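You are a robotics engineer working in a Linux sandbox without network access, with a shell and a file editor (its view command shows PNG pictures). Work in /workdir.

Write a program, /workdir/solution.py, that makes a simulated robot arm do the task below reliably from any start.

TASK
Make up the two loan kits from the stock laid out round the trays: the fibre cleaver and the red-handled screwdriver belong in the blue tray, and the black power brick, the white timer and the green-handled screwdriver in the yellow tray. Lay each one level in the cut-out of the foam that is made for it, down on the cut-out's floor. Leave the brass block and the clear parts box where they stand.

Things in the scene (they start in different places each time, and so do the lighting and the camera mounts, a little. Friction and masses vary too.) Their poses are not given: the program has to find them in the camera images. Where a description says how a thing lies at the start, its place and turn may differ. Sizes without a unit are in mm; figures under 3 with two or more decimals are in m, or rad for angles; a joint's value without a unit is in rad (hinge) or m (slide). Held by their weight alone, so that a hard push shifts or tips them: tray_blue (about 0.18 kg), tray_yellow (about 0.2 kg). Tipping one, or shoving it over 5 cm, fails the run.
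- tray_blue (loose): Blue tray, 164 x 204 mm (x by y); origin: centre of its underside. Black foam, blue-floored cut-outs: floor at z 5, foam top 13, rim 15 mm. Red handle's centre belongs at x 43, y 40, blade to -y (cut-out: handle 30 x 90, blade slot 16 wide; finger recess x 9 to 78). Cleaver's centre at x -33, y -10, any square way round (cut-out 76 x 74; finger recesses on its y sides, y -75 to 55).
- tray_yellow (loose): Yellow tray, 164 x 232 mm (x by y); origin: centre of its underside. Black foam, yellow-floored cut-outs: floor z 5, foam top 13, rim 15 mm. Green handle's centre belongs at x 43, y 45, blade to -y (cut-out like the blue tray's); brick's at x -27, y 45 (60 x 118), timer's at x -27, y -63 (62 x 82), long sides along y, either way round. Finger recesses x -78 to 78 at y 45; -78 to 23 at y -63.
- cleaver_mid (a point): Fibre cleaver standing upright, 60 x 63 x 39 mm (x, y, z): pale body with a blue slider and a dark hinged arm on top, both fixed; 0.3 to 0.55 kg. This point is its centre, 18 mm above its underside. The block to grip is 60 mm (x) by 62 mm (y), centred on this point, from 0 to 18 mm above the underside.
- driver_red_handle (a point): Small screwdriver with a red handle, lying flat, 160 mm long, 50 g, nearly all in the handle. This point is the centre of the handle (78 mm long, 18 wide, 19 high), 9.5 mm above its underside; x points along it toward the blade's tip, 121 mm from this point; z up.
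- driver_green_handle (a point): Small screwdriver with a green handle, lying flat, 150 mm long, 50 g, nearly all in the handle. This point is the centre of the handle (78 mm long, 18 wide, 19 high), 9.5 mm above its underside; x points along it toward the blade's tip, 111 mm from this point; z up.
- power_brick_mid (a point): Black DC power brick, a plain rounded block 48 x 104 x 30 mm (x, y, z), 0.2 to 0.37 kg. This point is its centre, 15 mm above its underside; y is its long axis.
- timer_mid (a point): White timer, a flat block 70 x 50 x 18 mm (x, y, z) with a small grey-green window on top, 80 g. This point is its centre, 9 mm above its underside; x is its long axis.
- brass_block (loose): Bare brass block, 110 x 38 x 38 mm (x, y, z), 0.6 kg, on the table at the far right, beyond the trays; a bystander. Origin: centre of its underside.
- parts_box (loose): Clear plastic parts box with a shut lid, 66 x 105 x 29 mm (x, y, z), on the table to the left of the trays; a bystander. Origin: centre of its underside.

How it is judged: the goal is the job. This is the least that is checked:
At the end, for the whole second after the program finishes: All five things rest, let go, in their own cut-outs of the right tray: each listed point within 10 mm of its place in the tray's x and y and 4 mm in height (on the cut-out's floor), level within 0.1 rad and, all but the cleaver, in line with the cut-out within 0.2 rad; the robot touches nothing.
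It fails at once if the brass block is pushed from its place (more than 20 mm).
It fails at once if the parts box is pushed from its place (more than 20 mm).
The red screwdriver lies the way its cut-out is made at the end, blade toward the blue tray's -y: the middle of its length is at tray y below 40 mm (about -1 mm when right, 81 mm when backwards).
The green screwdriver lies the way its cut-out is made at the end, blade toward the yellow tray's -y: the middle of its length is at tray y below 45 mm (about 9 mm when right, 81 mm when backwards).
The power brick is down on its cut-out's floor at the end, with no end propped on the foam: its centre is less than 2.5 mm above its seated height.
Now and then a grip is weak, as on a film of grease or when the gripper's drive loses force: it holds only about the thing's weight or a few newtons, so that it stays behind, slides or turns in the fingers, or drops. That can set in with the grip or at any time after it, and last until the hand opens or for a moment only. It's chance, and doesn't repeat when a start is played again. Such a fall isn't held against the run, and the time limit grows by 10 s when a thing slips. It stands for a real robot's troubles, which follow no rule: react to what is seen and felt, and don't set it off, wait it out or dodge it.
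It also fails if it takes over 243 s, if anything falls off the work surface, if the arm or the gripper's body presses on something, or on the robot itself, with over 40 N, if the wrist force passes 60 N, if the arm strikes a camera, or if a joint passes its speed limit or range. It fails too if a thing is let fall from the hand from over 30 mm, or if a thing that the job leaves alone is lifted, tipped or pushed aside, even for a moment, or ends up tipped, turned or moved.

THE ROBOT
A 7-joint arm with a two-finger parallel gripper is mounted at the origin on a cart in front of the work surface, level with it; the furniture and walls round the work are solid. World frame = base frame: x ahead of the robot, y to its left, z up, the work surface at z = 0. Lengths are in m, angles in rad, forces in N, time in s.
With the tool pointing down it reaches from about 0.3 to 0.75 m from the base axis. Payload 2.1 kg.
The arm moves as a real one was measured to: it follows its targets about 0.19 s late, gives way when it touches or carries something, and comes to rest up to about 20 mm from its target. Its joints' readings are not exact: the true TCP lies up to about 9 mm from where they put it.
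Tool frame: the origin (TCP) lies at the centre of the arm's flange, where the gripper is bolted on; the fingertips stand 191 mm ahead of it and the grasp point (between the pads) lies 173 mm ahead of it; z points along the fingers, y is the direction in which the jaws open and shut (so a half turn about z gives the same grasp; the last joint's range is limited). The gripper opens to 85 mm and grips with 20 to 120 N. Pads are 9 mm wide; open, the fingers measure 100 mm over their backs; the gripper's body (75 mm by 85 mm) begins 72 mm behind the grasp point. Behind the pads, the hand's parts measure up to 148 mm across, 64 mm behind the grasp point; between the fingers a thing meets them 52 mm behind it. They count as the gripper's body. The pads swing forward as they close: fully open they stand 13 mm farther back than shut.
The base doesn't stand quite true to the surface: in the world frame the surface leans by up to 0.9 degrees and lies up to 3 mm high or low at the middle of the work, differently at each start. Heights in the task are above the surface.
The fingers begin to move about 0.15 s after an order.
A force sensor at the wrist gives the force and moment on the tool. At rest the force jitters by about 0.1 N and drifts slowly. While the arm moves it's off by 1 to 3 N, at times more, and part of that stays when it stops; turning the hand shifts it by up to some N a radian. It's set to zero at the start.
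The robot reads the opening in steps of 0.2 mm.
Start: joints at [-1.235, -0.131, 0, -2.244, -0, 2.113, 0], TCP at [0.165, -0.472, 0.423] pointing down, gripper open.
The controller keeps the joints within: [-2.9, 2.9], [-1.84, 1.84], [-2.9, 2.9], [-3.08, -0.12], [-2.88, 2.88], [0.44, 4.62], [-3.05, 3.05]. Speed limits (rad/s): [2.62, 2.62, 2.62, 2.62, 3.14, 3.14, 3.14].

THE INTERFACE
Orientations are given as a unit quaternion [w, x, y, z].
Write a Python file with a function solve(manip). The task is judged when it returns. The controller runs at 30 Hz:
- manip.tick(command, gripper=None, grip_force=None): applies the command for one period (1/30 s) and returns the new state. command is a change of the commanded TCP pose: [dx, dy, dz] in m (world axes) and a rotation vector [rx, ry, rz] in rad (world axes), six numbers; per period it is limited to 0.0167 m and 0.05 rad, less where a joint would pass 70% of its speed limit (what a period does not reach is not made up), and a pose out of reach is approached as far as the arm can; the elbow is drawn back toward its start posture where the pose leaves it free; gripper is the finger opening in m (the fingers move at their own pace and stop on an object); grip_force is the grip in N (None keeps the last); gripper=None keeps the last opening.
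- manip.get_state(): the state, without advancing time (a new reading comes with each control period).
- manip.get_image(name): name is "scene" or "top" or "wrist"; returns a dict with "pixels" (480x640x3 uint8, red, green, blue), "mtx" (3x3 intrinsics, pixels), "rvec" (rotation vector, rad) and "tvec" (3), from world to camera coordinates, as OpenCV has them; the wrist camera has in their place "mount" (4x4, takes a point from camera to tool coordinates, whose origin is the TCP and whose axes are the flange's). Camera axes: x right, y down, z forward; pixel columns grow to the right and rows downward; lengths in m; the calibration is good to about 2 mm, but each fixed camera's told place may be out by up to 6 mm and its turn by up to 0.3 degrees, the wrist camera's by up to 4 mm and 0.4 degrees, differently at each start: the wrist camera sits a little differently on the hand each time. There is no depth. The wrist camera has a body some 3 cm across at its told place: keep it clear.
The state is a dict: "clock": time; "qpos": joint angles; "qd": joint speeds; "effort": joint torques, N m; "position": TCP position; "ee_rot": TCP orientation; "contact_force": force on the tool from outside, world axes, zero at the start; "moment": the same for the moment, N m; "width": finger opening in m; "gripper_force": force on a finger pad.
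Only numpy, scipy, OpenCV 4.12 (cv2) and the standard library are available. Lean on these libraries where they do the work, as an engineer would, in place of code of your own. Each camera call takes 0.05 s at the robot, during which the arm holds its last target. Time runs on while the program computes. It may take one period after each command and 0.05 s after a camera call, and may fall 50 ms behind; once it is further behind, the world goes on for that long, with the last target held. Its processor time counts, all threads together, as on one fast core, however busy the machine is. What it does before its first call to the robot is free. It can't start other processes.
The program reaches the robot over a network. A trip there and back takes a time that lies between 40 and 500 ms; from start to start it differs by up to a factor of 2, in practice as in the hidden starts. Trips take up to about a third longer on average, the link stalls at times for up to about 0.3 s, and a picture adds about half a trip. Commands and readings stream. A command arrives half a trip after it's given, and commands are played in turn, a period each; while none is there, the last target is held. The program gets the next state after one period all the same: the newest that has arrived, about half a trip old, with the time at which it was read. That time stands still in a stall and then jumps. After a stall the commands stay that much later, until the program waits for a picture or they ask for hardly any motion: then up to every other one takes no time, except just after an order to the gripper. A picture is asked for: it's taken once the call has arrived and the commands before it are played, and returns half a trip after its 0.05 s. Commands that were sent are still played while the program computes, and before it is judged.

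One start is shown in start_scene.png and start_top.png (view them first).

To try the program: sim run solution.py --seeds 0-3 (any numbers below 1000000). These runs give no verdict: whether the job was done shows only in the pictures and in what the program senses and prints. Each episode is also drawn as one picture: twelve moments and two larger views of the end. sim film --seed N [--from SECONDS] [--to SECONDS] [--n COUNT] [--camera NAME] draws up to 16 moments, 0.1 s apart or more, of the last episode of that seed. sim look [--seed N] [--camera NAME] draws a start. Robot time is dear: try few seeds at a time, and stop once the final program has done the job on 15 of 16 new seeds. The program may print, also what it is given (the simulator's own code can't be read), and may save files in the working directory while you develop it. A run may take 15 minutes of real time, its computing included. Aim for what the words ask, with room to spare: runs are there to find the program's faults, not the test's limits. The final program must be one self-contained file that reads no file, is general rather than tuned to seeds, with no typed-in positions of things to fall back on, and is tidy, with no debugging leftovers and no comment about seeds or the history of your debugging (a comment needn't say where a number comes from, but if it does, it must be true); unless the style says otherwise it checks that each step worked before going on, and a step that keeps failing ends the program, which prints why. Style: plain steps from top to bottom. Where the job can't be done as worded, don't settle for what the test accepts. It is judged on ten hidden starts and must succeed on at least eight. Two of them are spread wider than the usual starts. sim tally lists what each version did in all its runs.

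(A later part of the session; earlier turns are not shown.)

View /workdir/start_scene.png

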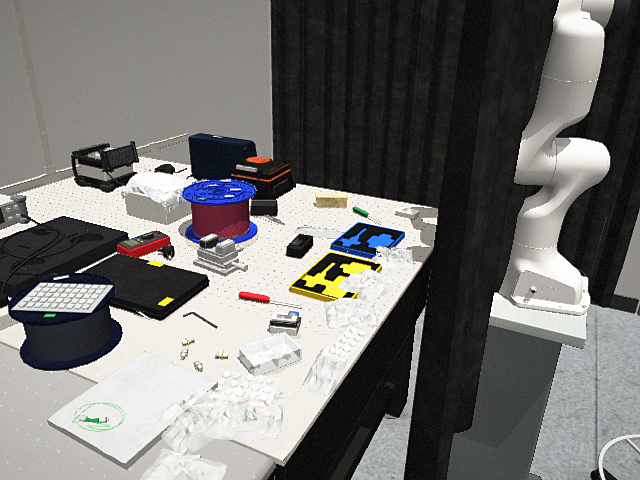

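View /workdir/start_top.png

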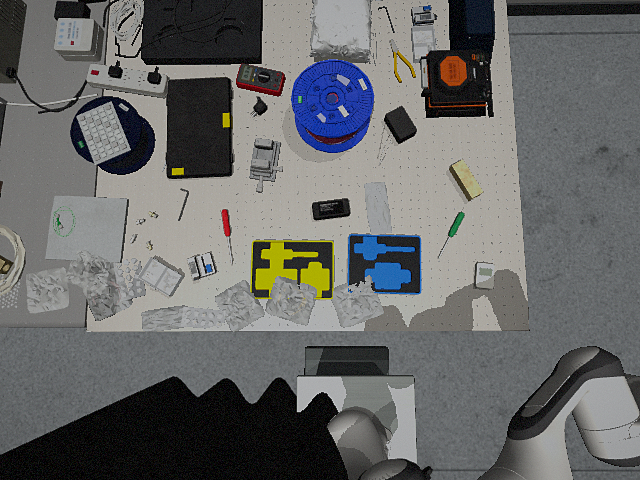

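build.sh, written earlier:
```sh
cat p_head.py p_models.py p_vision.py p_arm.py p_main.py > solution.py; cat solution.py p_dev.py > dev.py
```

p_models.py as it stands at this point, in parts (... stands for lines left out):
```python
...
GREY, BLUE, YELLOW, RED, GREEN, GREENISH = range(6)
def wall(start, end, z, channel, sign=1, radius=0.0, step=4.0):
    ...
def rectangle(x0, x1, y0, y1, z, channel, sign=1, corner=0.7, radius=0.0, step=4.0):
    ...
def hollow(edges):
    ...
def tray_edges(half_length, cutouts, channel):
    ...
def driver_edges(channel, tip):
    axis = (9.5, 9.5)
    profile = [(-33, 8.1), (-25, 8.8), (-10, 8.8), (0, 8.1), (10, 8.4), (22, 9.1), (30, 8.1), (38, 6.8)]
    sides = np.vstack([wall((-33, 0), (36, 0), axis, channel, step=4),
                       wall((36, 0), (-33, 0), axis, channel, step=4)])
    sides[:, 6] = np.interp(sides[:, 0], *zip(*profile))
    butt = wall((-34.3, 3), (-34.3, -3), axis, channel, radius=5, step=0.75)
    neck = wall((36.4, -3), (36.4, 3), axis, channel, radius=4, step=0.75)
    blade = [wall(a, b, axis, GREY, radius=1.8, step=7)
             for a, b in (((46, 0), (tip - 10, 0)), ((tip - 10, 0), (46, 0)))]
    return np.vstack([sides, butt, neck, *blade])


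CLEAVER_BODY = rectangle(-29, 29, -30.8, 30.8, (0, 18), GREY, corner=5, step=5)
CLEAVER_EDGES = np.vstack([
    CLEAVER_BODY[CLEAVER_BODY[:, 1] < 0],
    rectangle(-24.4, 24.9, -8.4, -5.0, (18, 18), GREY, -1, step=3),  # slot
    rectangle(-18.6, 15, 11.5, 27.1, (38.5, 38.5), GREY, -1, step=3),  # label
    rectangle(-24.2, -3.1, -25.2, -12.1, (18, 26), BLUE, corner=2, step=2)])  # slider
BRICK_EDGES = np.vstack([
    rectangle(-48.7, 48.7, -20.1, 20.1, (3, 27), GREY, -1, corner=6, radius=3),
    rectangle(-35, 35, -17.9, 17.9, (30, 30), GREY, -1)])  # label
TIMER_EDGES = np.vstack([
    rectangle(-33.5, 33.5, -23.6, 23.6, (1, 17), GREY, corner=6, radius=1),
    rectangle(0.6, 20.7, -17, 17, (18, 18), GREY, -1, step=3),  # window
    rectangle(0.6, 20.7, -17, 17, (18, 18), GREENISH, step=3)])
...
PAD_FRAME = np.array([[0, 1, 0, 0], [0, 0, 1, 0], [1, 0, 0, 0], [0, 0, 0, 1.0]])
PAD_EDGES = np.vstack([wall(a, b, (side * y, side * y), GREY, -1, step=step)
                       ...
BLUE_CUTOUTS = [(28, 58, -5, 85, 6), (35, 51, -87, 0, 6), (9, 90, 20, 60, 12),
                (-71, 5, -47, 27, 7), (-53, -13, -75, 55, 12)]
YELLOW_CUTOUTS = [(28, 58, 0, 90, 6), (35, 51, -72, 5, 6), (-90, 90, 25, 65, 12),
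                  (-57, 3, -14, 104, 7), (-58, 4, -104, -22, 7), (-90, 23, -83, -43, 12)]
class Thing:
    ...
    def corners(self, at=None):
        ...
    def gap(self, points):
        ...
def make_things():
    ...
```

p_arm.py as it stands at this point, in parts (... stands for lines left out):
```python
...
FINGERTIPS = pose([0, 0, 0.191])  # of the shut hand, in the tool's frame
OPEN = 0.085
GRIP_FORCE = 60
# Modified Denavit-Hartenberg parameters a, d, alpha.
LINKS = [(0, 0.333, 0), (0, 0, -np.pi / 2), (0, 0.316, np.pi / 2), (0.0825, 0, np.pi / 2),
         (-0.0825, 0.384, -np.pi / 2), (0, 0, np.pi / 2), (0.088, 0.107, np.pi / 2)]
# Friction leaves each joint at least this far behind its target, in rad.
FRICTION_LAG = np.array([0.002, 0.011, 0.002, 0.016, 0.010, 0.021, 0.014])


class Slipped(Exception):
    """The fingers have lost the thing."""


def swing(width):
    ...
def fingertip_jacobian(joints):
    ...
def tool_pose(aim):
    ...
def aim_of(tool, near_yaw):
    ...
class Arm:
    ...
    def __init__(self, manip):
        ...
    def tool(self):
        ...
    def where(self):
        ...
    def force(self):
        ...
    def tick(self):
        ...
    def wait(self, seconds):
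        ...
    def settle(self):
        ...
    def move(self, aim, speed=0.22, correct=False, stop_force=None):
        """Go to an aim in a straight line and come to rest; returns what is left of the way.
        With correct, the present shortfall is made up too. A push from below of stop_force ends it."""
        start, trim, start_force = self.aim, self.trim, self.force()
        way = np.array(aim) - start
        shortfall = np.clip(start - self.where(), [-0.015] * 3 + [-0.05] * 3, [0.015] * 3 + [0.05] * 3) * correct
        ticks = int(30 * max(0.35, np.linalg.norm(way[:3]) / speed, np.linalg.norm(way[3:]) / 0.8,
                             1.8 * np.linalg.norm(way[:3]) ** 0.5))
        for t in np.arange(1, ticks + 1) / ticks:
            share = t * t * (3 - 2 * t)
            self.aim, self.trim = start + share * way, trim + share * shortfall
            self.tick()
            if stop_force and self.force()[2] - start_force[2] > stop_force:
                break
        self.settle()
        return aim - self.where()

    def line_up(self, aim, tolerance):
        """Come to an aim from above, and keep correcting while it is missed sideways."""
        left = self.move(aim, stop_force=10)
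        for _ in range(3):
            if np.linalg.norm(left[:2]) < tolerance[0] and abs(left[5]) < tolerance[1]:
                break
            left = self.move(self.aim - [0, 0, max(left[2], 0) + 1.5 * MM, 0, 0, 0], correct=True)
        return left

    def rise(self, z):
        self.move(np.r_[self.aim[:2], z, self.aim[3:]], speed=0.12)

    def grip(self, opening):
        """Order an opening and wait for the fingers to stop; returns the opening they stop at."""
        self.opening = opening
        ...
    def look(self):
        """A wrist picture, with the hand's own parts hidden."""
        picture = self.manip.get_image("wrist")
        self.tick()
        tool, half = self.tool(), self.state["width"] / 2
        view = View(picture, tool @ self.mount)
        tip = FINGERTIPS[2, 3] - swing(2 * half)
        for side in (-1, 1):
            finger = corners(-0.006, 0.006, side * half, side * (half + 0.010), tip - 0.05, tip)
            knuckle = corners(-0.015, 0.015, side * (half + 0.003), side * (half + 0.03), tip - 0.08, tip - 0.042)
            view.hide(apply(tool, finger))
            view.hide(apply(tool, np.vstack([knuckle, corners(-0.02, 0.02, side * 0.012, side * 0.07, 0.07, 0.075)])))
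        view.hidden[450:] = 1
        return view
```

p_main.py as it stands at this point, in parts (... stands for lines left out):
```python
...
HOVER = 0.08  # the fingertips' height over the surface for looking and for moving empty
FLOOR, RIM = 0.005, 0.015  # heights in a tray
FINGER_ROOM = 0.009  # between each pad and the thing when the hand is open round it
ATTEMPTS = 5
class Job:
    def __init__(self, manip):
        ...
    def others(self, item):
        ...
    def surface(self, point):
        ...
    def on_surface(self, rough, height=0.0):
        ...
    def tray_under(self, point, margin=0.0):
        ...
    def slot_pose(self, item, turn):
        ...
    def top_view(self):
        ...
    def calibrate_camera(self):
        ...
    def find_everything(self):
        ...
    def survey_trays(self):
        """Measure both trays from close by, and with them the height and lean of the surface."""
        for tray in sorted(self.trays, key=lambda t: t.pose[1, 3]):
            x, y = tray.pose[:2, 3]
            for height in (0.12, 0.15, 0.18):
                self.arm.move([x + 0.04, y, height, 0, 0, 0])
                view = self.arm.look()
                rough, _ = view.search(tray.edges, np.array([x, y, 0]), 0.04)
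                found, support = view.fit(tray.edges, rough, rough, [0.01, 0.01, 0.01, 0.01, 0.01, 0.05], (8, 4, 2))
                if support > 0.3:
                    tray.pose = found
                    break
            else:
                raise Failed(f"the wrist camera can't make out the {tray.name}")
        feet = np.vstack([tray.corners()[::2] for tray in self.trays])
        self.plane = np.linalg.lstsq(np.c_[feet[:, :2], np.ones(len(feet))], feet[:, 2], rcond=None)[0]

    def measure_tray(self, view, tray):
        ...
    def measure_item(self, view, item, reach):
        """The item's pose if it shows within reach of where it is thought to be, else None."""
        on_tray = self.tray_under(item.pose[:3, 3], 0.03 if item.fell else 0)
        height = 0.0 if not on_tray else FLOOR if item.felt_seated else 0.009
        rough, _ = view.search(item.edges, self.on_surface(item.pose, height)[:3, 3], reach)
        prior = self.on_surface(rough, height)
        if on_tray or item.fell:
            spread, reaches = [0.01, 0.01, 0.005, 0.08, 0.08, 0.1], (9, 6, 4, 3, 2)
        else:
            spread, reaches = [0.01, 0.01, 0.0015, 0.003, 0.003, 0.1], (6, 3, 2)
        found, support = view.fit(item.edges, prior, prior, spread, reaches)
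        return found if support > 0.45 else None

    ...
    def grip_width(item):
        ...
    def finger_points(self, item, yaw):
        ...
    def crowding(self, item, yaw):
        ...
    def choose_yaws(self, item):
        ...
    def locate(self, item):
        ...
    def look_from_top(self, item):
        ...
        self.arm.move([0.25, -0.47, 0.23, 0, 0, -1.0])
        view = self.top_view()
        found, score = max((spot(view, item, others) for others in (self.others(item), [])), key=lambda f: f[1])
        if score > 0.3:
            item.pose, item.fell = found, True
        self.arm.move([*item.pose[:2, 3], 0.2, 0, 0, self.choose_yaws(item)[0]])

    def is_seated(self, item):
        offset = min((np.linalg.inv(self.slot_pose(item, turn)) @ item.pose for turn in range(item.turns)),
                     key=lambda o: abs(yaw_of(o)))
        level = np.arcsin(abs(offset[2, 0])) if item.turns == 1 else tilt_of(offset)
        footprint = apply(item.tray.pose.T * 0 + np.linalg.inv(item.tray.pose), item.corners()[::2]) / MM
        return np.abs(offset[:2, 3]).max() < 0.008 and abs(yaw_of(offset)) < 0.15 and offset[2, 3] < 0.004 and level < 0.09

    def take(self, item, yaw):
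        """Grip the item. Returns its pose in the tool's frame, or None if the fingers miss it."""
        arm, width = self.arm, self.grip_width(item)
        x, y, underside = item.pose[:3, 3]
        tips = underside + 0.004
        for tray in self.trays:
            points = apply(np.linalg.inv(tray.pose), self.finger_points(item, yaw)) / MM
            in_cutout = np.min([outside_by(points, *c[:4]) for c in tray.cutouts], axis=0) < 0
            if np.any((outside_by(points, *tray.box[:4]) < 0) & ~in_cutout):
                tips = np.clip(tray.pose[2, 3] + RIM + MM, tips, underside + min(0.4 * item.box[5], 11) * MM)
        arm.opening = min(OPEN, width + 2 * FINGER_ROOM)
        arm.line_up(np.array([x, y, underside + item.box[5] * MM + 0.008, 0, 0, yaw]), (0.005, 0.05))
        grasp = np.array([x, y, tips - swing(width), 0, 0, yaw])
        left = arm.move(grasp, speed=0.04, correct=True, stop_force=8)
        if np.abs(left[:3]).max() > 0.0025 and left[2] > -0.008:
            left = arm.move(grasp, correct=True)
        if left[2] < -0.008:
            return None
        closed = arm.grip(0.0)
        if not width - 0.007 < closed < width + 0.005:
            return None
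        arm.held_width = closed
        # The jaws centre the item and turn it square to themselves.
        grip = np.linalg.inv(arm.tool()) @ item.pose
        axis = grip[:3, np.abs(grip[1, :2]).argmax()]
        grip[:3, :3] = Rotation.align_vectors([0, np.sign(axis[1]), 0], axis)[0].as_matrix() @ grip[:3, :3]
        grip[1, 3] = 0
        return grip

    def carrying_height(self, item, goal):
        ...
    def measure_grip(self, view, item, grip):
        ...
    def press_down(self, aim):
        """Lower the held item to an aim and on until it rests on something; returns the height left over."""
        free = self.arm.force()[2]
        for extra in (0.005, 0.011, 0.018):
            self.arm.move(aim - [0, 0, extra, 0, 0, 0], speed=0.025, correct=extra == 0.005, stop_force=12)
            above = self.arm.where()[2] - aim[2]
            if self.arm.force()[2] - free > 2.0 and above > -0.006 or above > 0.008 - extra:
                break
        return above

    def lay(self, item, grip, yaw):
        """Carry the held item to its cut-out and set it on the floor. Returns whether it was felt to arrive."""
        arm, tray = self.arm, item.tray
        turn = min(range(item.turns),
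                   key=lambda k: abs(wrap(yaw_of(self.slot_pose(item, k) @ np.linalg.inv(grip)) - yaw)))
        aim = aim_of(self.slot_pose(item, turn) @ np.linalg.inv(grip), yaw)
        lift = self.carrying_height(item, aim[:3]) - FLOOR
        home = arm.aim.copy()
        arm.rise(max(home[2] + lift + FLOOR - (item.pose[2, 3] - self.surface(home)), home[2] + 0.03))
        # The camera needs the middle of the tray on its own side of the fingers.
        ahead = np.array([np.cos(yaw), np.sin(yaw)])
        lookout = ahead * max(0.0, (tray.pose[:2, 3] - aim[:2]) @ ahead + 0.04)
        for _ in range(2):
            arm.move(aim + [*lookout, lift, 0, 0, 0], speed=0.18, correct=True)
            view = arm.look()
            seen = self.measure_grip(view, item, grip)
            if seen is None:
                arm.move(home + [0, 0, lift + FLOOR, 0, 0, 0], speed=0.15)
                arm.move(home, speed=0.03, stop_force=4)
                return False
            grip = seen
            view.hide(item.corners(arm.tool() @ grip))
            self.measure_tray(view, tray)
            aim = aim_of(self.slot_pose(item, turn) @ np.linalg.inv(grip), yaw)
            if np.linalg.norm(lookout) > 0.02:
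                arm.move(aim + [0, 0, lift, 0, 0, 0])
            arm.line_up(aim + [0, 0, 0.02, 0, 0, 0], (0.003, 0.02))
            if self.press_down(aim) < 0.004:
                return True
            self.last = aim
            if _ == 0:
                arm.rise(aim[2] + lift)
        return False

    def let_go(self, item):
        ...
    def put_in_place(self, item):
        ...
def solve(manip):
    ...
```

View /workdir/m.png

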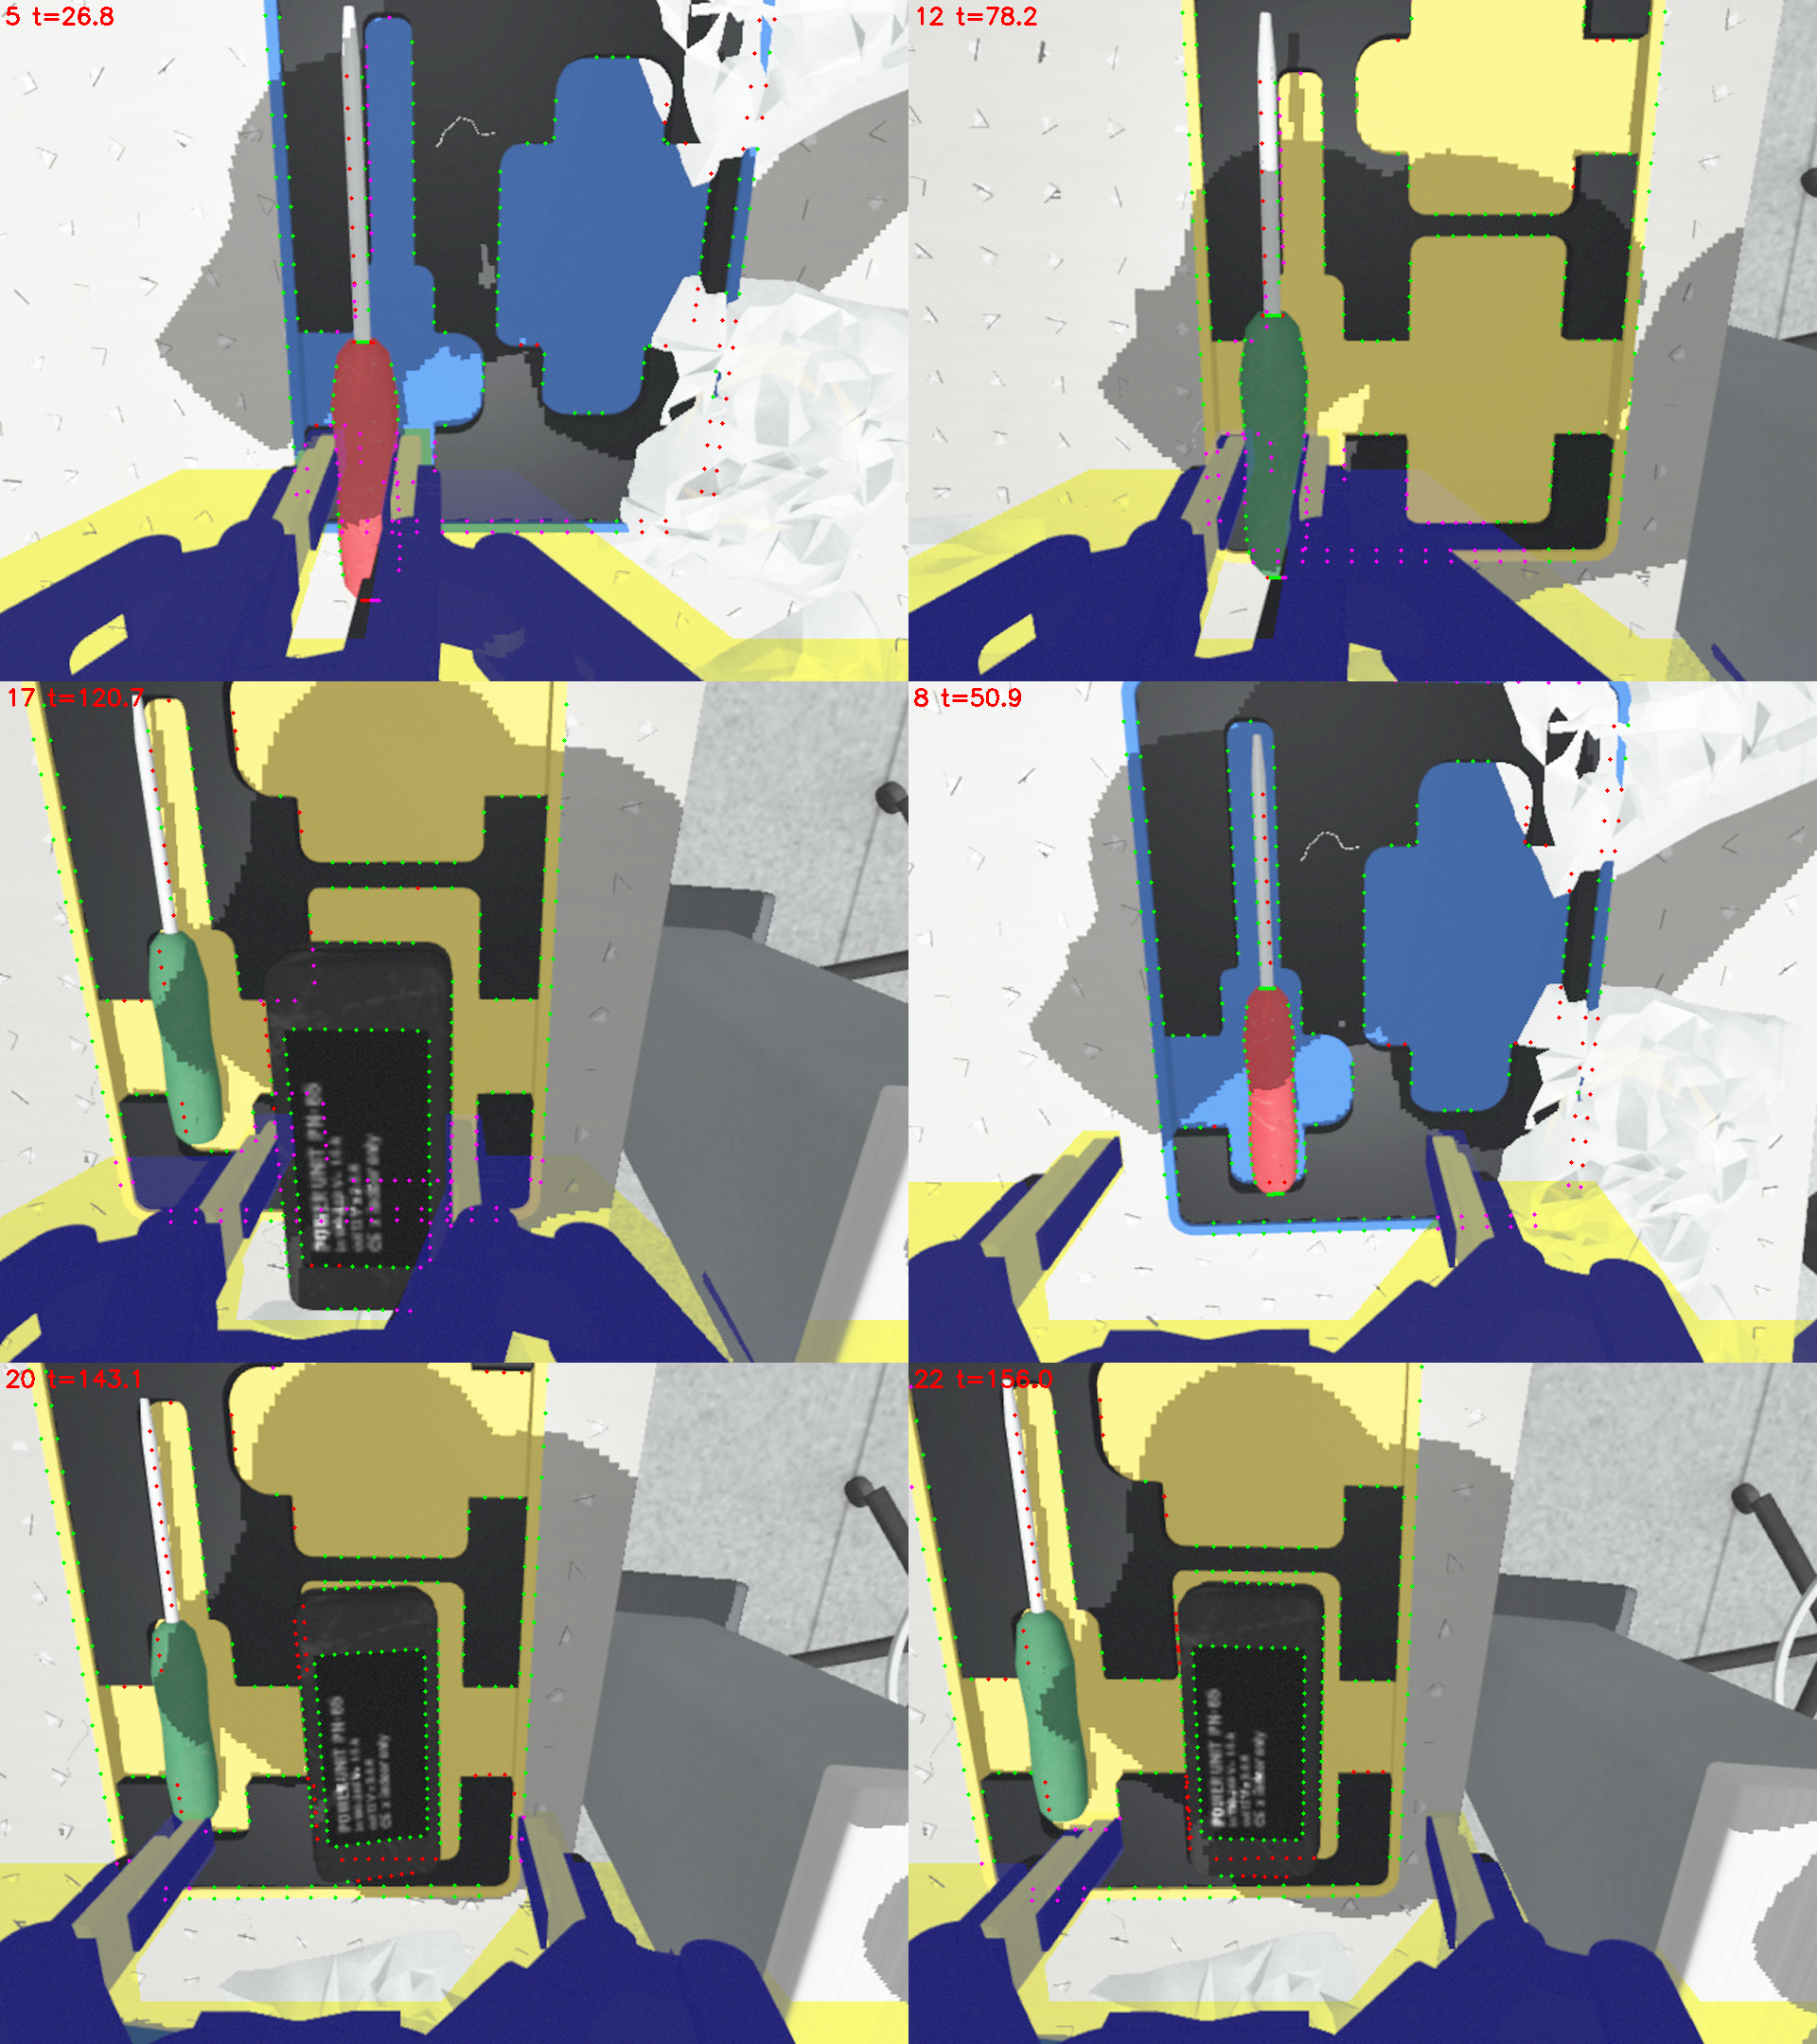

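```bash
cd /workdir; cat > ed.py <<'E'
def sub(f,*pairs):
    s=open(f).read()
    for a,b in pairs:
        assert s.count(a)==1,(s.count(a),a)
        s=s.replace(a,b)
    open(f,'w').write(s)
def between(f,a,b,new):
    s=open(f).read();i=s.index(a);j=s.index(b,i);open(f,'w').write(s[:i]+new+s[j:])
E
python3 - <<'E'
from ed import *
sub('p_models.py',('radius=1.8','radius=2.3'))
sub('p_arm.py',('[0.002, 0.011, 0.002, 0.016, 0.010, 0.021, 0.014]','[0.001, 0.003, 0.001, 0.005, 0.011, 0.009, 0.013]'),
('side * (half + 0.003), side * (half + 0.03)','side * (half + 0.001), side * (half + 0.025)'),('side * 0.012, side * 0.07','side * 0.009, side * 0.07'),
('max(0.35, np','max(0.45, np'),('1.8 * np.linalg.norm(way[:3]) ** 0.5','np.sqrt(np.linalg.norm(way[:3]) / 0.08)'))
between('p_arm.py','    def line_up','    def rise','''    def line_up(self, aim, tolerance):
        """Come to an aim from above, and keep correcting while it is missed sideways or in yaw.
        Each correction sinks a little, so that the joints go on turning the same way."""
        left = self.move(aim, correct=True, stop_force=10)
        for sink in (2, 4, 6):
            if np.linalg.norm(left[:2]) < tolerance[0] and abs(left[5]) < tolerance[1]:
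                break
            left = self.move(aim - [0, 0, sink * MM, 0, 0, 0], correct=True)

''')
between('p_main.py','    def is_seated','    def take','''    def is_seated(self, item):
        """Whether the item lies level with its outline inside its cut-out, 6 mm larger all round."""
        offset = min((np.linalg.inv(self.slot_pose(item, turn)) @ item.pose for turn in range(item.turns)),
                     key=lambda o: abs(yaw_of(o)))
        shift = np.abs(item.corners(offset) - item.corners(np.eye(4)))[::2, :2].max()
        return shift < (0.008 if item.felt_seated else 0.006) and offset[2, 3] < 0.005 and tilt_of(offset) < 0.09

''')
between('p_main.py','        for extra in (0.005','    def lay','''        for extra in (0.005, 0.011, 0.017):
            self.arm.move(aim - [0, 0, extra, 0, 0, 0], speed=0.025, correct=extra == 0.005, stop_force=12)
            if self.arm.force()[2] - free > 2.5:
                break
        return self.arm.where()[2] - aim[2]

''')
sub('p_main.py',("""            spread, reaches = [0.01, 0.01, 0.005, 0.08, 0.08, 0.1], (9, 6, 4, 3, 2)
""","""            tilt = 0.01 if item.turns == 1 else 0.08  # a screwdriver's outline hardly shows its tilt
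            spread, reaches = [0.01, 0.01, 0.005, tilt, tilt, 0.1], (9, 6, 4, 3, 2)
"""),("np.vstack([tray.corners()[::2] for tray in self.trays])","np.vstack([apply(tray.pose, corners(-0.03, 0.03, -0.03, 0.03, 0, 0)) for tray in self.trays])"),
("            self.last = aim\n",""),("[0, 0, 0.02, 0, 0, 0], (0.003","[0, 0, 0.022, 0, 0, 0], (0.003"),("item.box[5] * MM + 0.008","item.box[5] * MM + 0.01"))
E
sh build.sh; sim run dev.py --seeds 1; cat data/run001*.log
```

```text
seed 1: ran (188.5 s, 3.66 s of it while the program computed)
  peaks (forces smoothed over 0.04 s; joint_speed as a share of its limit): {'wrist_N': 17.07, 'joint_speed': 0.53}
  printed:
             46.1 SEAT red screwdriver False [ 3.8  5.1 -0.5] [12.7  5.4 28.9]
             62.5 SEAT red screwdriver True [-0.7  0.3  0.5] [11.5 20.1  0.1]
    62.5 red screwdriver: seated
             87.9 SEAT green screwdriver True [ 0.4  1.5 -2.6] [-3.9 12.5 -3. ]
    87.9 green screwdriver: seated
            113.9 SEAT power brick True [-0.5 -0.8  2.3] [32.9 23.1  2.5]
    113.9 power brick: seated
            142.9 SEAT cleaver True [-1.7  0.6  0.6] [  0.2 -13.1 -21.1]
    142.9 cleaver: seated
            168.0 SEAT timer False [  7.6   0.9 -10.6] [  -6.8 -151.    -4.4]
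            186.7 SEAT timer True [-6.1  3.6  1.8] [70.7 20.1 11.4]
    186.7 timer: seated
    186.7 both kits are made up
    data/run001_482.4
seed 1 drawn, picture: /workdir/pics/film_4_1.png
1 run
   1.7 grip 0.085 85.5 g 0 off [ 0.   0.  -0.   0.1  0.   0. ] F [-0.1 -0.   0. ]
   5.6 move [ 436. -218.  120.] 0.00   left [  3.   -6.7   1.3 -15.    6.8  16.5] F [1.5 4.9 0.2] w 85.0 g 0
   6.3   search blue tray 0.58
   6.3   fit v2 blue tray sup 1.00 [ 403.7 -233.7    5.8] d [-1.4 -0.5  5.8] [-13.    7.8   4.2]
   9.4 move [502.  42. 120.] 0.00   left [  1.6  -2.3   0.  -16.9  11.6   3.6] F [1.5 5.  0.2] w 85.0 g 0
  10.1   search yellow tray 0.63
  10.1   fit v3 yellow tray sup 0.93 [472.4  30.6   4.8] d [-1.6  0.5  4.8] [ -8.5  -1.2 -12.2]
  10.1 plane [-0.9 -3.8  5.3]
  13.8 move [516.  312.   83.6] -0.40   left [ -0.7   3.9   3.2   5.9  20.4 -15. ] F [1.8 3.5 0.1] w 85.0 g 0
  14.5   search red screwdriver 0.75
  14.5   fit v4 red screwdriver sup 0.85 [528.  304.3   5.7] d [ 0.5 -1.2  2.1] [0.  0.2 6.5]
  16.3 move [528.  304.3  34.7] -0.37 C left [  2.7  -1.2  -3.2  -2.  -15.9  19.2] F [1.7 3.4 0. ] w 35.9 g 0
  17.7 move [528.  304.3   9.9] -0.37 C left [  2.4   0.8   4.8   4.5 -12.1  -9.3] F [1.9 3.6 0.1] w 35.9 g 0
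  19.0 move [528.  304.3   9.9] -0.37 C left [ -4.    1.    2.    3.4   7.9 -10.1] F [1.8 3.4 0.1] w 35.9 g 0
  19.9 grip 0.0 15.1 g 62 off [ -4.8   0.9   0.7   3.7  10.7 -10.5] F [ 1.7  3.2 -0.5]
  21.5 move [528.  304.3  69.9] -0.37   left [-6.3 -0.8  2.5 -3.3 15.9 -2.1] F [ 1.7  3.4 -0.6] w 15.1 g 62
  25.3 move [ 441.9 -184.6   70.4] 1.67 C left [  7.5  -3.8  -1.9   0.7 -19.1  -2.8] F [-4.2  7.8 -0.2] w 15.1 g 62
  25.9   fit v5 red screwdriver sup 0.73 [ 434.9 -185.9   68.5] d [ 0.5  0.1 -0.2] [ 0.1  3.9 -2.3]
  25.9   fit v5 red screwdriver sup 0.65 [ 435.4 -191.4   67.4] d [ 1.8 -0.  -1. ] [ -4.3  41.6 -24.4]
  25.9   fit v5 red screwdriver sup 0.72 [ 435.  -187.9   66.8] d [0.4 0.  0.2] [-9.9 33.6 -9.1]
  25.9   fit v5 red screwdriver sup 0.76 [ 434.8 -184.9   68.8] d [-0.5  0.1  3.1] [ 6.8 63.7  8.5]
  25.9   fit v5 red screwdriver sup 0.96 [ 434.5 -183.6   69.1] d [-0.2 -0.1  3.9] [ 3.8 17.7 29. ]
  25.9   fit v5 red screwdriver sup 0.40 [ 435.2 -182.3   69. ] d [0.2 0.8 4.3] [-4.  -1.2 -6.5]
  25.9   fit v5 red screwdriver sup 0.59 [ 435.6 -190.9   64. ] d [1.8 0.4 0.8] [ -2.3  32.8 -23.1]
  25.9   fit v5 red screwdriver sup 0.72 [ 435.2 -187.8   65.3] d [0.9 0.3 3.7] [ -1.7  21.4 -11. ]
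  25.9   fit v5 red screwdriver sup 0.80 [ 434.9 -184.6   67.9] d [-0.7  0.2  7.2] [ 2.4 73.  10.2]
  25.9   fit v5 red screwdriver sup 0.38 [ 435.7 -183.2   66.3] d [-0.7  1.2  6.2] [  5.3 -11.8 -24.8]
  25.9   fit v5 red screwdriver sup 0.34 [ 435.9 -181.3   64.8] d [-0.9  1.7  4.9] [ -6.6 -11.1 -13.2]
  25.9   fit v5 red screwdriver sup 0.62 [ 436.  -189.8   60.2] d [1.2 1.  2.2] [  3.8  38.4 -26.5]
  25.9   fit v5 red screwdriver sup 0.65 [ 435.4 -186.6   61.9] d [0.  0.7 5.4] [ 1.3 39.4 -6.9]
  25.9   fit v5 red screwdriver sup 0.82 [ 435.2 -184.4   65.6] d [-0.8  0.6 10. ] [-1.2 47.9  4.4]
  25.9   fit v5 red screwdriver sup 0.36 [ 435.7 -180.4   55.5] d [-2.7  1.8 -0. ] [ -1.   26.6 -15. ]
  25.9   fit v5 red screwdriver sup 0.40 [ 435.5 -178.9   53.8] d [-1.5  1.8 -1.6] [-5.2  6.6  1.7]
  25.9   fit v5 blue tray sup 0.84 [ 405.  -232.3    5.8] d [1.5 1.2 0.1] [1.9 7.7 1.3]
  27.9 move [ 443.5 -184.6   34.3] 1.65 C left [ -0.   -1.   -1.3 -18.2 -10.   -7.4] F [-4.4  8.2 -0.8] w 15.1 g 62
  29.8 move [ 443.5 -184.6    7.3] 1.65 C left [ -3.1  -0.9 -10.5   3.2   9.6  -0.6] F [-5.8  9.6  6. ] w 15.1 g 63
  29.8 PRESS above 5.5
  31.5 move [ 443.5 -184.6   69.3] 1.65   left [-4.9  1.3  3.  11.3 12.5 20.6] F [-4.4  8.2 -1.1] w 15.1 g 62
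  32.7 move [ 443.5 -184.6   69.3] 1.65 C left [-0.2 -0.   3.1 -1.6 -2.1 -1.5] F [-4.4  8.2 -1. ] w 15.1 g 62
  33.4   fit v6 red screwdriver sup 0.91 [ 443.7 -188.    64.7] d [ 0.2 -0.1  1.2] [-0.1  1.7  0.4]
  33.4   fit v6 blue tray sup 0.90 [ 405.4 -231.7    5.8] d [0.5 0.6 0. ] [ 1.6  1.  -0.1]
  34.9 move [ 444.  -183.7   33.2] 1.65 C left [  6.1  -2.6  -6.   -9.9  -9.9 -18.4] F [-4.3  8.  -1. ] w 15.1 g 62
  36.2 move [ 444.  -183.7   31.2] 1.65 C left [-2.  -1.6 -4.6  0.4 11.9 -1.1] F [-4.5  8.2 -0.9] w 15.1 g 62
  38.0 move [ 444.  -183.7    6.2] 1.65 C left [ -2.2   2.  -11.4   3.4  10.7   0.6] F [-5.9  9.8  7.2] w 15.1 g 63
  38.0 PRESS above 6.4
  38.9 grip 0.036000000000000004 35.9 g 0 off [-0.6  3.3 -3.8  2.   6.   1.2] F [-5.5  8.7  3.6]
  41.4 move [ 444.  -183.7   85.6] 1.65   left [-2.4  3.4  7.1 10.   2.4 19.1] F [-4.1  8.2 -0.5] w 35.9 g 0
  43.0 move [ 446.6 -191.   125.6] 1.65   left [-5.7  5.6  4.8 18.4  7.5 22.6] F [-4.5  7.7 -0.1] w 85.0 g 0
  43.7   fit v7 blue tray sup 0.88 [ 404.8 -233.7    5.8] d [-0.8 -2.  -0. ] [-0.9 -3.2 -7.9]
  43.7   search red screwdriver 0.83
  43.7   fit v7 red screwdriver sup 1.00 [ 449.4 -193.     8.5] d [-0.9  1.4 -6.1] [  0.3   1.5 -13.7]
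  45.5 move [ 449.4 -193.    85.6] 1.65   left [  1.1   2.4   4.6   8.4 -13.6  20.7] F [-4.1  7.9  0.4] w 85.0 g 0
  46.1   fit v8 blue tray sup 0.83 [ 405.1 -233.     5.8] d [ 0.3  0.7 -0. ] [0.5 0.  0.9]
  46.1   search red screwdriver 0.84
  46.1   fit v8 red screwdriver sup 1.00 [ 449.6 -192.3    9.3] d [-2.2  0.5 -5.3] [  0.5  -0.8 -13.5]
  46.1 SEAT red screwdriver False [ 3.8  5.1 -0.5] [12.7  5.4 28.9]
  47.7 move [ 449.6 -192.3   38.3] 1.70 C left [-0.1  0.2 -0.6  1.5 -1.1  0.2] F [-4.5  7.5  0.4] w 35.9 g 0
  49.1 move [ 449.6 -192.3   13.5] 1.70 C left [ 0.8  0.1 -0.7  1.7 -0.3 -0.7] F [-4.5  7.4  0.4] w 35.9 g 0
  50.1 grip 0.0 15.1 g 62 off [ 0.3  0.2 -1.1  1.7  1.5 -0.5] F [-4.5  7.5  0.9]
  51.7 move [ 449.6 -192.3   57.8] 1.70   left [-3.3  0.8  3.8  3.  13.4 -0.3] F [-4.7  7.6 -0.5] w 15.1 g 62
  52.9 move [ 444.1 -189.    58.1] 1.67 C left [ -1.9   1.3   2.4 -13.3   2.9 -17.6] F [-4.5  7.7 -0.2] w 15.1 g 62
  53.5   fit v9 red screwdriver sup 0.77 [ 445.7 -189.    51.6] d [-1.2 -0.   1.2] [-0.2  2.9 -3.2]
  53.5   fit v9 blue tray sup 0.93 [ 405.6 -232.9    5.7] d [ 0.5  0.  -0. ] [-0.8 -0.6 -1.4]
  54.9 move [ 444.9 -190.3   36. ] 1.67 C left [  6.    0.2  -6.9  -2.3 -11.2   1.7] F [-4.2  7.6 -0.3] w 15.1 g 62
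  56.2 move [ 444.9 -190.3   34. ] 1.67 C left [-1.4  0.7 -3.3  5.5 10.5  7.9] F [-4.4  7.8 -0.2] w 15.1 g 62
  58.0 move [ 444.9 -190.3    9. ] 1.67 C left [-0.4 -1.5 -5.7  2.2  4.3  4. ] F [-4.9  8.   3.4] w 15.1 g 62
  58.0 PRESS above 0.7
  58.9 grip 0.036000000000000004 35.9 g 0 off [ 0.5 -1.9 -1.3  0.8  0.9  3.8] F [-4.1  7.8 -0.1]
  60.7 move [ 444.9 -190.3   85.6] 1.67   left [-1.1 -0.6  7.6  2.9  2.9  6.6] F [-4.5  7.6  0.1] w 35.9 g 0
  61.9 move [ 445.3 -188.7   85.6] 1.67   left [-1.  -0.2  7.6  9.  -6.5  9.4] F [-4.4  7.7  0.2] w 35.9 g 0
  62.5   fit v10 blue tray sup 0.88 [ 405.6 -233.3    5.9] d [-0.1 -0.4  0.2] [ 0.2 -0.2 -0.6]
  62.5   search red screwdriver 0.83
  62.5   fit v10 red screwdriver sup 1.00 [ 444.9 -188.7   10.5] d [-0.1 -0.4 -0.1] [  0.5  13.  -14.5]
  62.5 SEAT red screwdriver True [-0.7  0.3  0.5] [11.5 20.1  0.1]
  62.5 >> red screwdriver: seated
  66.8 move [ 624.  -248.    85.7] -0.26   left [-3.5 -4.4  3.5  2.2 21.8  2.5] F [1.6 3.8 0.3] w 35.9 g 0
  67.4   search green screwdriver 0.73
  67.4   fit v11 green screwdriver sup 0.85 [ 633.2 -261.7    5.1] d [-0.3  0.2 -0.6] [ 0.  -0.9 -2.3]
  69.4 move [ 633.2 -261.7   34.1] -0.26 C left [ 0.6  1.3 -3.2  4.2 -8.9  0.7] F [1.7 3.7 0.4] w 35.9 g 0
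  70.9 move [ 633.2 -261.7    9.3] -0.26 C left [  2.2  -1.5   5.   -4.  -12.2  -3.1] F [1.9 3.8 0.1] w 35.9 g 0
  72.0 move [ 633.2 -261.7    9.3] -0.26 C left [-2.9  1.7  1.7  1.6  5.4 -2. ] F [1.8 4.  0.3] w 35.9 g 0
  73.0 grip 0.0 15.1 g 62 off [-3.7  1.8  0.4  1.3  7.8 -2.6] F [ 1.7  3.9 -0.3]
  74.7 move [ 633.2 -261.7   70.9] -0.26   left [ -5.    4.1   4.2  11.2  11.8 -13.8] F [ 1.8  3.9 -0.5] w 15.1 g 62
  78.2 move [518.5  76.9  69.2] 1.51 C left [ -0.8   0.4  -2.5   7.2 -19.7   2.8] F [-3.7  7.9 -0.5] w 15.1 g 62
  78.9   fit v12 green screwdriver sup 0.77 [519.2  72.4  68.3] d [-0.3  0.2  0.1] [  0.1   2.5 -15.5]
  78.9   fit v12 yellow tray sup 0.89 [473.   31.3   4.8] d [0.5 0.7 0. ] [ 2.7 -1.6 -0.4]
  80.4 move [518.7  77.2  35.3] 1.52 C left [ 6.4  2.1 -1.8  1.5 -1.9  1.7] F [-3.7  8.  -0.1] w 15.1 g 62
  81.6 move [518.7  77.2  33.3] 1.52 C left [ 0.2  0.3 -5.8 -1.1 12.3  7.3] F [-3.9  7.9 -0.2] w 15.1 g 62
  83.3 move [518.7  77.2   8.3] 1.52 C left [-1.  -0.5 -4.2 -0.9  3.9  4.3] F [-4.4  7.8  2.6] w 15.1 g 62
  83.3 PRESS above -0.8
  84.3 grip 0.036000000000000004 35.9 g 0 off [-0.2 -0.6 -0.9 -1.2  0.4  3.7] F [-3.8  8.1  0.2]
  86.2 move [518.7  77.2  84.5] 1.52   left [-2.6 -2.   7.5 -9.8  2.3 11.8] F [-3.7  7.9  0.2] w 35.9 g 0
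  87.4 move [519.5  73.6  84.5] 1.52   left [ -4.   -1.8   6.4 -10.6   7.8  12.4] F [-4.   7.9  0.4] w 35.9 g 0
  87.9   fit v13 yellow tray sup 0.93 [472.8  31.4   4.9] d [-0.1  0.1  0.1] [ 0.2 -0.4  0.5]
  87.9   search green screwdriver 0.77
  87.9   fit v13 green screwdriver sup 0.88 [520.1  73.1   7.3] d [-1.   0.5 -2.3] [ 0.1 10.7 -2.6]
  87.9 SEAT green screwdriver True [ 0.4  1.5 -2.6] [-3.9 12.5 -3. ]
  87.9 >> green screwdriver: seated
  92.9 move [ 432.  -402.    86.4] -1.32   left [ -4.1  -5.3   4.2 -12.   18.8   7.9] F [-0.3 -0.3  0.1] w 35.9 g 0
  93.6   search power brick 0.64
  93.6   fit v14 power brick sup 0.99 [ 436.9 -416.7    7.4] d [ 0.2 -0.4  1. ] [-3.2 -2.  -3.1]
  95.5 move [ 436.9 -416.7   47.4] -1.32 C left [  0.6  -0.1  -4.   -1.4  -6.2 -17.2] F [-0.3 -0.1  0.1] w 66.0 g 0
  97.2 move [ 436.9 -416.7    8.8] -1.32 C left [  2.2  -2.1   3.6  -7.3 -10.6  10.3] F [-0.4 -0.2  0.1] w 66.0 g 0
  98.3 move [ 436.9 -416.7    8.8] -1.32 C left [-1.9  1.3  2.3  5.3  1.2  0.8] F [-0.2 -0.3  0.2] w 66.0 g 0
  99.2 grip 0.0 45.8 g 64 off [-2.7  2.   0.7  6.7  3.5 -3. ] F [-0.1 -0.3 -2.6]
 100.8 move [ 436.9 -416.7   55.9] -1.32   left [ -3.1   3.3   8.6  11.7   1.3 -11.8] F [-0.3 -0.2 -2.9] w 45.8 g 64
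 105.3 move [448.9  80.7  53.3] 1.51 C left [  7.4   2.9  -2.2   8.3 -19.6   1.2] F [-3.7  8.  -2.8] w 45.8 g 64
 106.0   fit v15 power brick sup 0.84 [440.7  74.4  56.3] d [ 0.9 -0.8  1.6] [-12.7  -4.3   2.8]
 106.0   fit v15 yellow tray sup 0.62 [472.9  34.2   4.5] d [-0.1  2.7 -0.5] [ 1.4 -2.7  1. ]
 106.0   search yellow tray 0.37
 106.0   fit v15 yellow tray sup 0.64 [472.9  34.2   4.6] d [ 0.1 -0.3 -0.2] [  0.4  -3.9 -10.5]
 107.6 move [449.8  84.3  30.2] 1.51 C left [ 0.4  1.3 -2.3 -3.1 -2.9  0.7] F [-3.8  7.7 -2.8] w 45.8 g 64
 109.4 move [449.8  84.3   3.2] 1.51 C left [-0.7 -0.7 -8.1 -4.4  4.9  1.7] F [-5.9  7.8  6.1] w 45.8 g 65
 109.4 PRESS above 3.1
 110.3 grip 0.066 66.0 g 0 off [-3.  -0.1 -8.2 -2.4 13.1  1.5] F [-3.9  7.8  0.2]
 112.2 move [449.8  84.3  84.6] 1.51   left [-5.3 -1.6 -1.4 -4.6 21.4 21.1] F [-3.7  7.8  0.3] w 66.0 g 0
 113.3 move [450.3  82.3  84.6] 1.51   left [-5.3 -2.3 -4.2 -7.9 29.3 14. ] F [-3.7  8.2  0. ] w 66.0 g 0
 113.9   fit v16 yellow tray sup 0.78 [473.   33.7   4.7] d [ 0.1 -0.5  0.3] [-0.9 -3.5  0.5]
 113.9   search power brick 0.67
 113.9   fit v16 power brick sup 0.82 [449.5  79.8  11.5] d [-2.6  0.7  1.9] [ 22.8  24.3 -10.8]
 113.9 SEAT power brick True [-0.5 -0.8  2.3] [32.9 23.1  2.5]
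 113.9 >> power brick: seated
 117.2 move [374.  390.   83.5] 1.65   left [ -4.6  -1.3  -5.2 -20.7  22.5   1. ] F [-4.3  7.9  0.3] w 66.0 g 0
 117.9   search cleaver 0.67
 117.9   fit v17 cleaver sup 0.83 [383.8 384.    5.8] d [-0.9 -1.4  2.3] [  0.3  -1.6 -12. ]
 119.7 move [383.8 384.   54.8] 1.71 C left [-1.   0.8 -3.1 11.6  0.6  7.9] F [-4.7  7.6  0.2] w 80.0 g 0
 121.8 move [383.8 384.    4.3] 1.71 C left [ 0.2  2.5  2.9 12.6 -5.8 -4.5] F [-4.4  7.9  0.4] w 80.0 g 0
 123.2 move [383.8 384.    4.3] 1.71 C left [ -0.8  -3.8   1.4 -10.4  -4.8  17.2] F [-4.4  7.6  0.5] w 80.0 g 0
 124.2 grip 0.0 56.9 g 69 off [ -0.4  -4.5   0.4 -12.8  -4.4  17.6] F [-4.7  7.7 -0.4]
 125.9 move [383.8 384.   55. ] 1.71   left [-0.1 -4.  12.6 -8.4 -6.  17.2] F [-4.4  7.4 -4.9] w 56.9 g 68
 132.7 move [ 366.7 -247.    57.6] -3.05 C left [  8.1  -4.6  -5.7  -9.5  -4.2 -11.6] F [-6.7  1.9 -4.8] w 56.9 g 68
 133.3   fit v18 cleaver sup 0.86 [ 364.  -242.2   67. ] d [-0.3 -0.8  1.9] [-19.8  -2.1   5.3]
 133.3   fit v18 blue tray sup 0.87 [ 403.7 -231.7    5.1] d [-1.7  1.8 -0.9] [ 1.4 -0.8  0.9]
 135.1 move [ 366.5 -245.    28.9] -3.05 C left [ -2.5  -2.4  -2.6 -10.1  -4.7  -4.8] F [-6.7  2.  -4.6] w 56.9 g 68
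 136.6 move [ 366.5 -245.    26.9] -3.05 C left [  1.4   0.6   1.6  -5.2 -12.3  -3.8] F [-6.6  1.9 -4.4] w 56.9 g 68
 138.3 move [ 366.5 -245.     1.9] -3.05 C left [-1.5  1.2 -7.   3.6  7.3 13. ] F [-7.8  2.8  0.9] w 56.9 g 69
 138.3 PRESS above 2.0
 139.2 grip 0.08 80.0 g 0 off [-2.9  1.7 -6.9  5.3 12.  14.4] F [-6.5  2.   0.5]
 141.1 move [ 366.5 -245.    85.9] -3.05   left [-6.5 -0.  -2.  10.5 22.8  9.6] F [-6.7  2.   0.2] w 80.0 g 0
 142.3 move [ 372.5 -245.8   85.9] -3.05   left [-5.3  2.2 -3.6 12.5  7.  16.9] F [-6.6  2.   0.2] w 80.0 g 0
 142.9   fit v19 blue tray sup 0.86 [ 403.  -232.7    5.1] d [-0.8 -1.   0. ] [-2.7  1.9 -1.4]
 142.9   search cleaver 0.71
 142.9   fit v19 cleaver sup 0.82 [ 370.7 -247.5   11.3] d [-0.1  0.3  0.4] [12.4 -4.3 25.4]
 142.9 SEAT cleaver True [-1.7  0.6  0.6] [  0.2 -13.1 -21.1]
 142.9 >> cleaver: seated
 147.6 move [ 640.  -114.    85.1] -0.55   left [-5.3  8.2 -5.4 38.6 35.9  4.1] F [1.6 2.7 0.4] w 80.0 g 0
 148.2   search timer 0.60
 148.2   fit v20 timer sup 0.84 [ 651.8 -127.5    1.8] d [ 1.8 -0.6 -3.4] [ -1.7  -0.3 -28.2]
 150.1 move [ 651.8 -127.5   29.8] -0.58 C left [  0.4  -3.4  -4.  -17.7  -4.4  15.3] F [1.7 2.2 0.2] w 68.0 g 0
 151.7 move [ 651.8 -127.5    2.8] -0.58 C left [  3.1  -1.2   5.2  -2.8 -11.5  -9.4] F [1.7 2.7 0.1] w 68.0 g 0
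 152.9 move [ 651.8 -127.5    2.8] -0.58 C left [-3.1  3.6  1.2  6.7  4.4 -7.1] F [1.7 2.8 0.3] w 68.0 g 0
 153.8 grip 0.0 47.1 g 65 off [-4.9  3.6 -1.5  7.7  9.1 -6.1] F [ 1.9  2.5 -0.3]
 155.3 move [ 651.8 -127.5   54.2] -0.58   left [-7.2  3.5  3.   6.  14.8 -0.6] F [ 1.8  2.6 -0.5] w 47.1 g 65
 157.9 move [441.7 -33.5  55.3] -1.63 C left [  0.8  -1.8  -2.5 -19.8 -21.9  10. ] F [-1.3 -0.6 -0.8] w 47.1 g 65
 158.8   fit v21 timer sup 0.80 [441.2 -23.9  59.1] d [-0.7 -0.2  3.6] [-2.5 -6.7 -9.9]
 158.8   fit v21 yellow tray sup 0.94 [469.8  33.4   4. ] d [-3.1 -0.4 -0.7] [-1.1  0.9  2.2]
 160.4 move [438.9 -34.6  30.1] -1.62 C left [  5.6   0.1  -1.9  14.8  -1.6 -27.6] F [-1.2 -0.6 -0.5] w 47.1 g 65
 161.8 move [438.9 -34.6  28.1] -1.62 C left [-0.5  2.  -4.6  5.  12.6  0.3] F [-1.7 -0.5 -0.4] w 47.1 g 65
 163.6 move [438.9 -34.6   3.1] -1.62 C left [-1.4  0.5 -5.1  2.6  5.3  1.8] F [-2.5 -0.3  3.5] w 47.1 g 66
 163.6 PRESS above 0.1
 164.5 grip 0.068 68.0 g 0 off [-0.7  0.3 -1.7  2.4  2.   1.6] F [-1.7 -0.6  0.4]
 166.3 move [438.9 -34.6  85. ] -1.62   left [-2.5 -0.7  7.2 -1.9  3.6  3.5] F [-1.6 -0.4  0.1] w 68.0 g 0
 167.4 move [440.7 -29.   85. ] -1.62   left [-2.4 -0.2  5.1  1.2 10.8  5.6] F [-1.3 -0.6  0.1] w 68.0 g 0
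 168.0   fit v22 yellow tray sup 0.85 [470.   32.4   4.1] d [ 0.2 -1.   0.1] [-2.2  1.5 -1. ]
 168.0   search timer 0.61
 168.0   fit v22 timer sup 0.82 [439.6 -36.6  -1.1] d [  6.   -0.9 -11.1] [  -1.5 -155.7  -35.2]
 168.0 SEAT timer False [  7.6   0.9 -10.6] [  -6.8 -151.    -4.4]
 169.7 move [439.6 -36.6  26.9] -1.64 C left [  3.8  -1.8  -0.9  -1.  -21.    9.3] F [-1.3 -0.6  0.2] w 68.0 g 0
 171.3 move [439.6 -36.6  -0. ] -1.64 C left [-1.2  0.9 -2.8  3.1  1.4 11.7] F [-1.9 -0.1  1.9] w 68.0 g 1
 172.4 move [439.6 -36.6  -0. ] -1.64 C left [-1.2  0.4 -2.9  1.7  1.5 -0.5] F [-2.1 -0.6  2.6] w 68.0 g 1
 173.3 grip 0.0 47.3 g 66 off [-4.2  1.5 -7.7  2.1 12.3 -1.3] F [-2.8 -0.9  9.6]
 174.9 move [439.6 -36.6  54.1] -1.64   left [-4.3  0.5  6.6 -1.4  9.4 -1.5] F [-1.4 -0.5 -0.6] w 47.3 g 62
 176.3 move [438.9 -31.3  60.9] -1.63 C left [ 1.8  0.9  2.7  9.1 -5.1  1.2] F [-1.6 -1.1 -1.3] w 47.3 g 62
 176.9   fit v23 timer sup 0.72 [436.6 -27.8  50.3] d [-1.7 -0.9  0.6] [ 1.4 14.9 14.4]
 176.9   fit v23 timer sup 0.72 [436.7 -27.6  50.3] d [ 3.5 -0.8  2.6] [   2.1 -274.2   16.5]
 176.9   fit v23 timer sup 0.72 [436.6 -27.6  50.4] d [ 1.  -0.9  3. ] [  -0.1 -125.3   15. ]
 176.9   fit v23 timer sup 0.72 [436.7 -27.7  50.4] d [-1.4 -0.8  3.7] [ 5.  21.5 15.6]
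 176.9   fit v23 timer sup 0.73 [436.6 -27.7  50.3] d [-3.6 -0.9  4.6] [  2.4 169.7  13.7]
 176.9   fit v23 timer sup 0.62 [436.3 -35.2  38.9] d [-2.1 -0.8 -7.2] [ 43.  103.4  19.3]
 176.9   fit v23 timer sup 0.50 [436.6 -27.2  42.9] d [ 4.4 -0.9  0.3] [  26.7 -111.9   16.8]
 176.9   fit v23 timer sup 0.51 [436.5 -27.5  44.6] d [ 1.7 -1.   2.3] [ 16.2 -13.4  15.1]
 176.9   fit v23 timer sup 0.72 [436.7 -27.7  50.2] d [-0.5 -0.8  8.5] [ 4.5 21.8 16.5]
 176.9   fit v23 timer sup 0.62 [436.5 -33.   41.7] d [ 1.7 -0.7  0. ] [36.7 30.8 21.4]
 176.9   fit v23 timer sup 0.62 [436.2 -36.4  37.7] d [ 0.9 -0.8 -4.3] [45.  61.2 17.4]
 176.9   fit v23 timer sup 0.19 [436.8 -22.3  39.2] d [ 0.1 -1.1  0.3] [37.8 -2.5  1.1]
 176.9   fit v23 timer sup 0.50 [436.5 -27.4  43.9] d [ 1.8 -1.   6.5] [19.9  3.9 14.2]
 176.9   fit v23 timer sup 0.27 [436.5 -29.   37.3] d [ 1.3 -1.   0.5] [38.6  5.3 11. ]
 176.9   fit v23 timer sup 0.29 [436.5 -30.   44. ] d [ 0.7 -0.8  7.6] [ 19.7 -26.1  12.7]
 176.9   fit v23 timer sup 0.26 [436.3 -32.   36.8] d [-1.4 -1.   0.7] [29.7 15.1  6.9]
 176.9   fit v23 yellow tray sup 0.14 [471.4  32.7   0.2] d [ 1.4  0.4 -3.9] [ 0.8 -0.1 -6.7]
 176.9   search yellow tray 0.52
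 176.9   fit v23 yellow tray sup 0.96 [476.   34.2   3.8] d [-0.   0.3 -0.9] [-3.  -2.3  3.5]
 178.8 move [448.5 -32.4  39.1] -1.60 C left [ 2.  -0.2 -9.6 -3.7  3.9 -0.6] F [-1.5 -1.2 -1.3] w 47.3 g 62
 180.8 move [448.5 -32.4  12.1] -1.60 C left [-0.3 -1.2 -0.6  0.9 -0.5 -0.8] F [-1.5 -1.  -1. ] w 47.3 g 62
 181.9 move [448.5 -32.4   6.1] -1.60   left [-1.3 -1.  -4.7  0.5  3.2  0.2] F [-2.  -0.8  1.5] w 47.3 g 62
 181.9 PRESS above -6.3
 182.9 grip 0.068 68.0 g 0 off [-0.8 -1.2 -2.3 -0.3  2.   1.1] F [-1.2 -1.3 -0.3]
 184.6 move [448.5 -32.4  85. ] -1.60   left [ -3.8  -4.9   6.1 -13.9   7.4 -21.6] F [-1.3 -0.6 -0.3] w 68.0 g 0
 186.0 move [450.  -29.1  85. ] -1.60   left [ -1.8  -1.8   5.9 -16.6 -10.2 -17.6] F [-1.2 -0.7  0. ] w 68.0 g 0
 186.7   fit v24 yellow tray sup 0.86 [476.6  33.4   4.1] d [ 0.6 -0.7  0.2] [-1.9  1.4 -0.7]
 186.7   search timer 0.65
 186.7   fit v24 timer sup 0.71 [452.1 -23.   11.4] d [-0.1  0.6  1.4] [71.5 15.6 23.5]
 186.7 SEAT timer True [-6.1  3.6  1.8] [70.7 20.1 11.4]
 186.7 >> timer: seated
 186.7 >> both kits are made up
```

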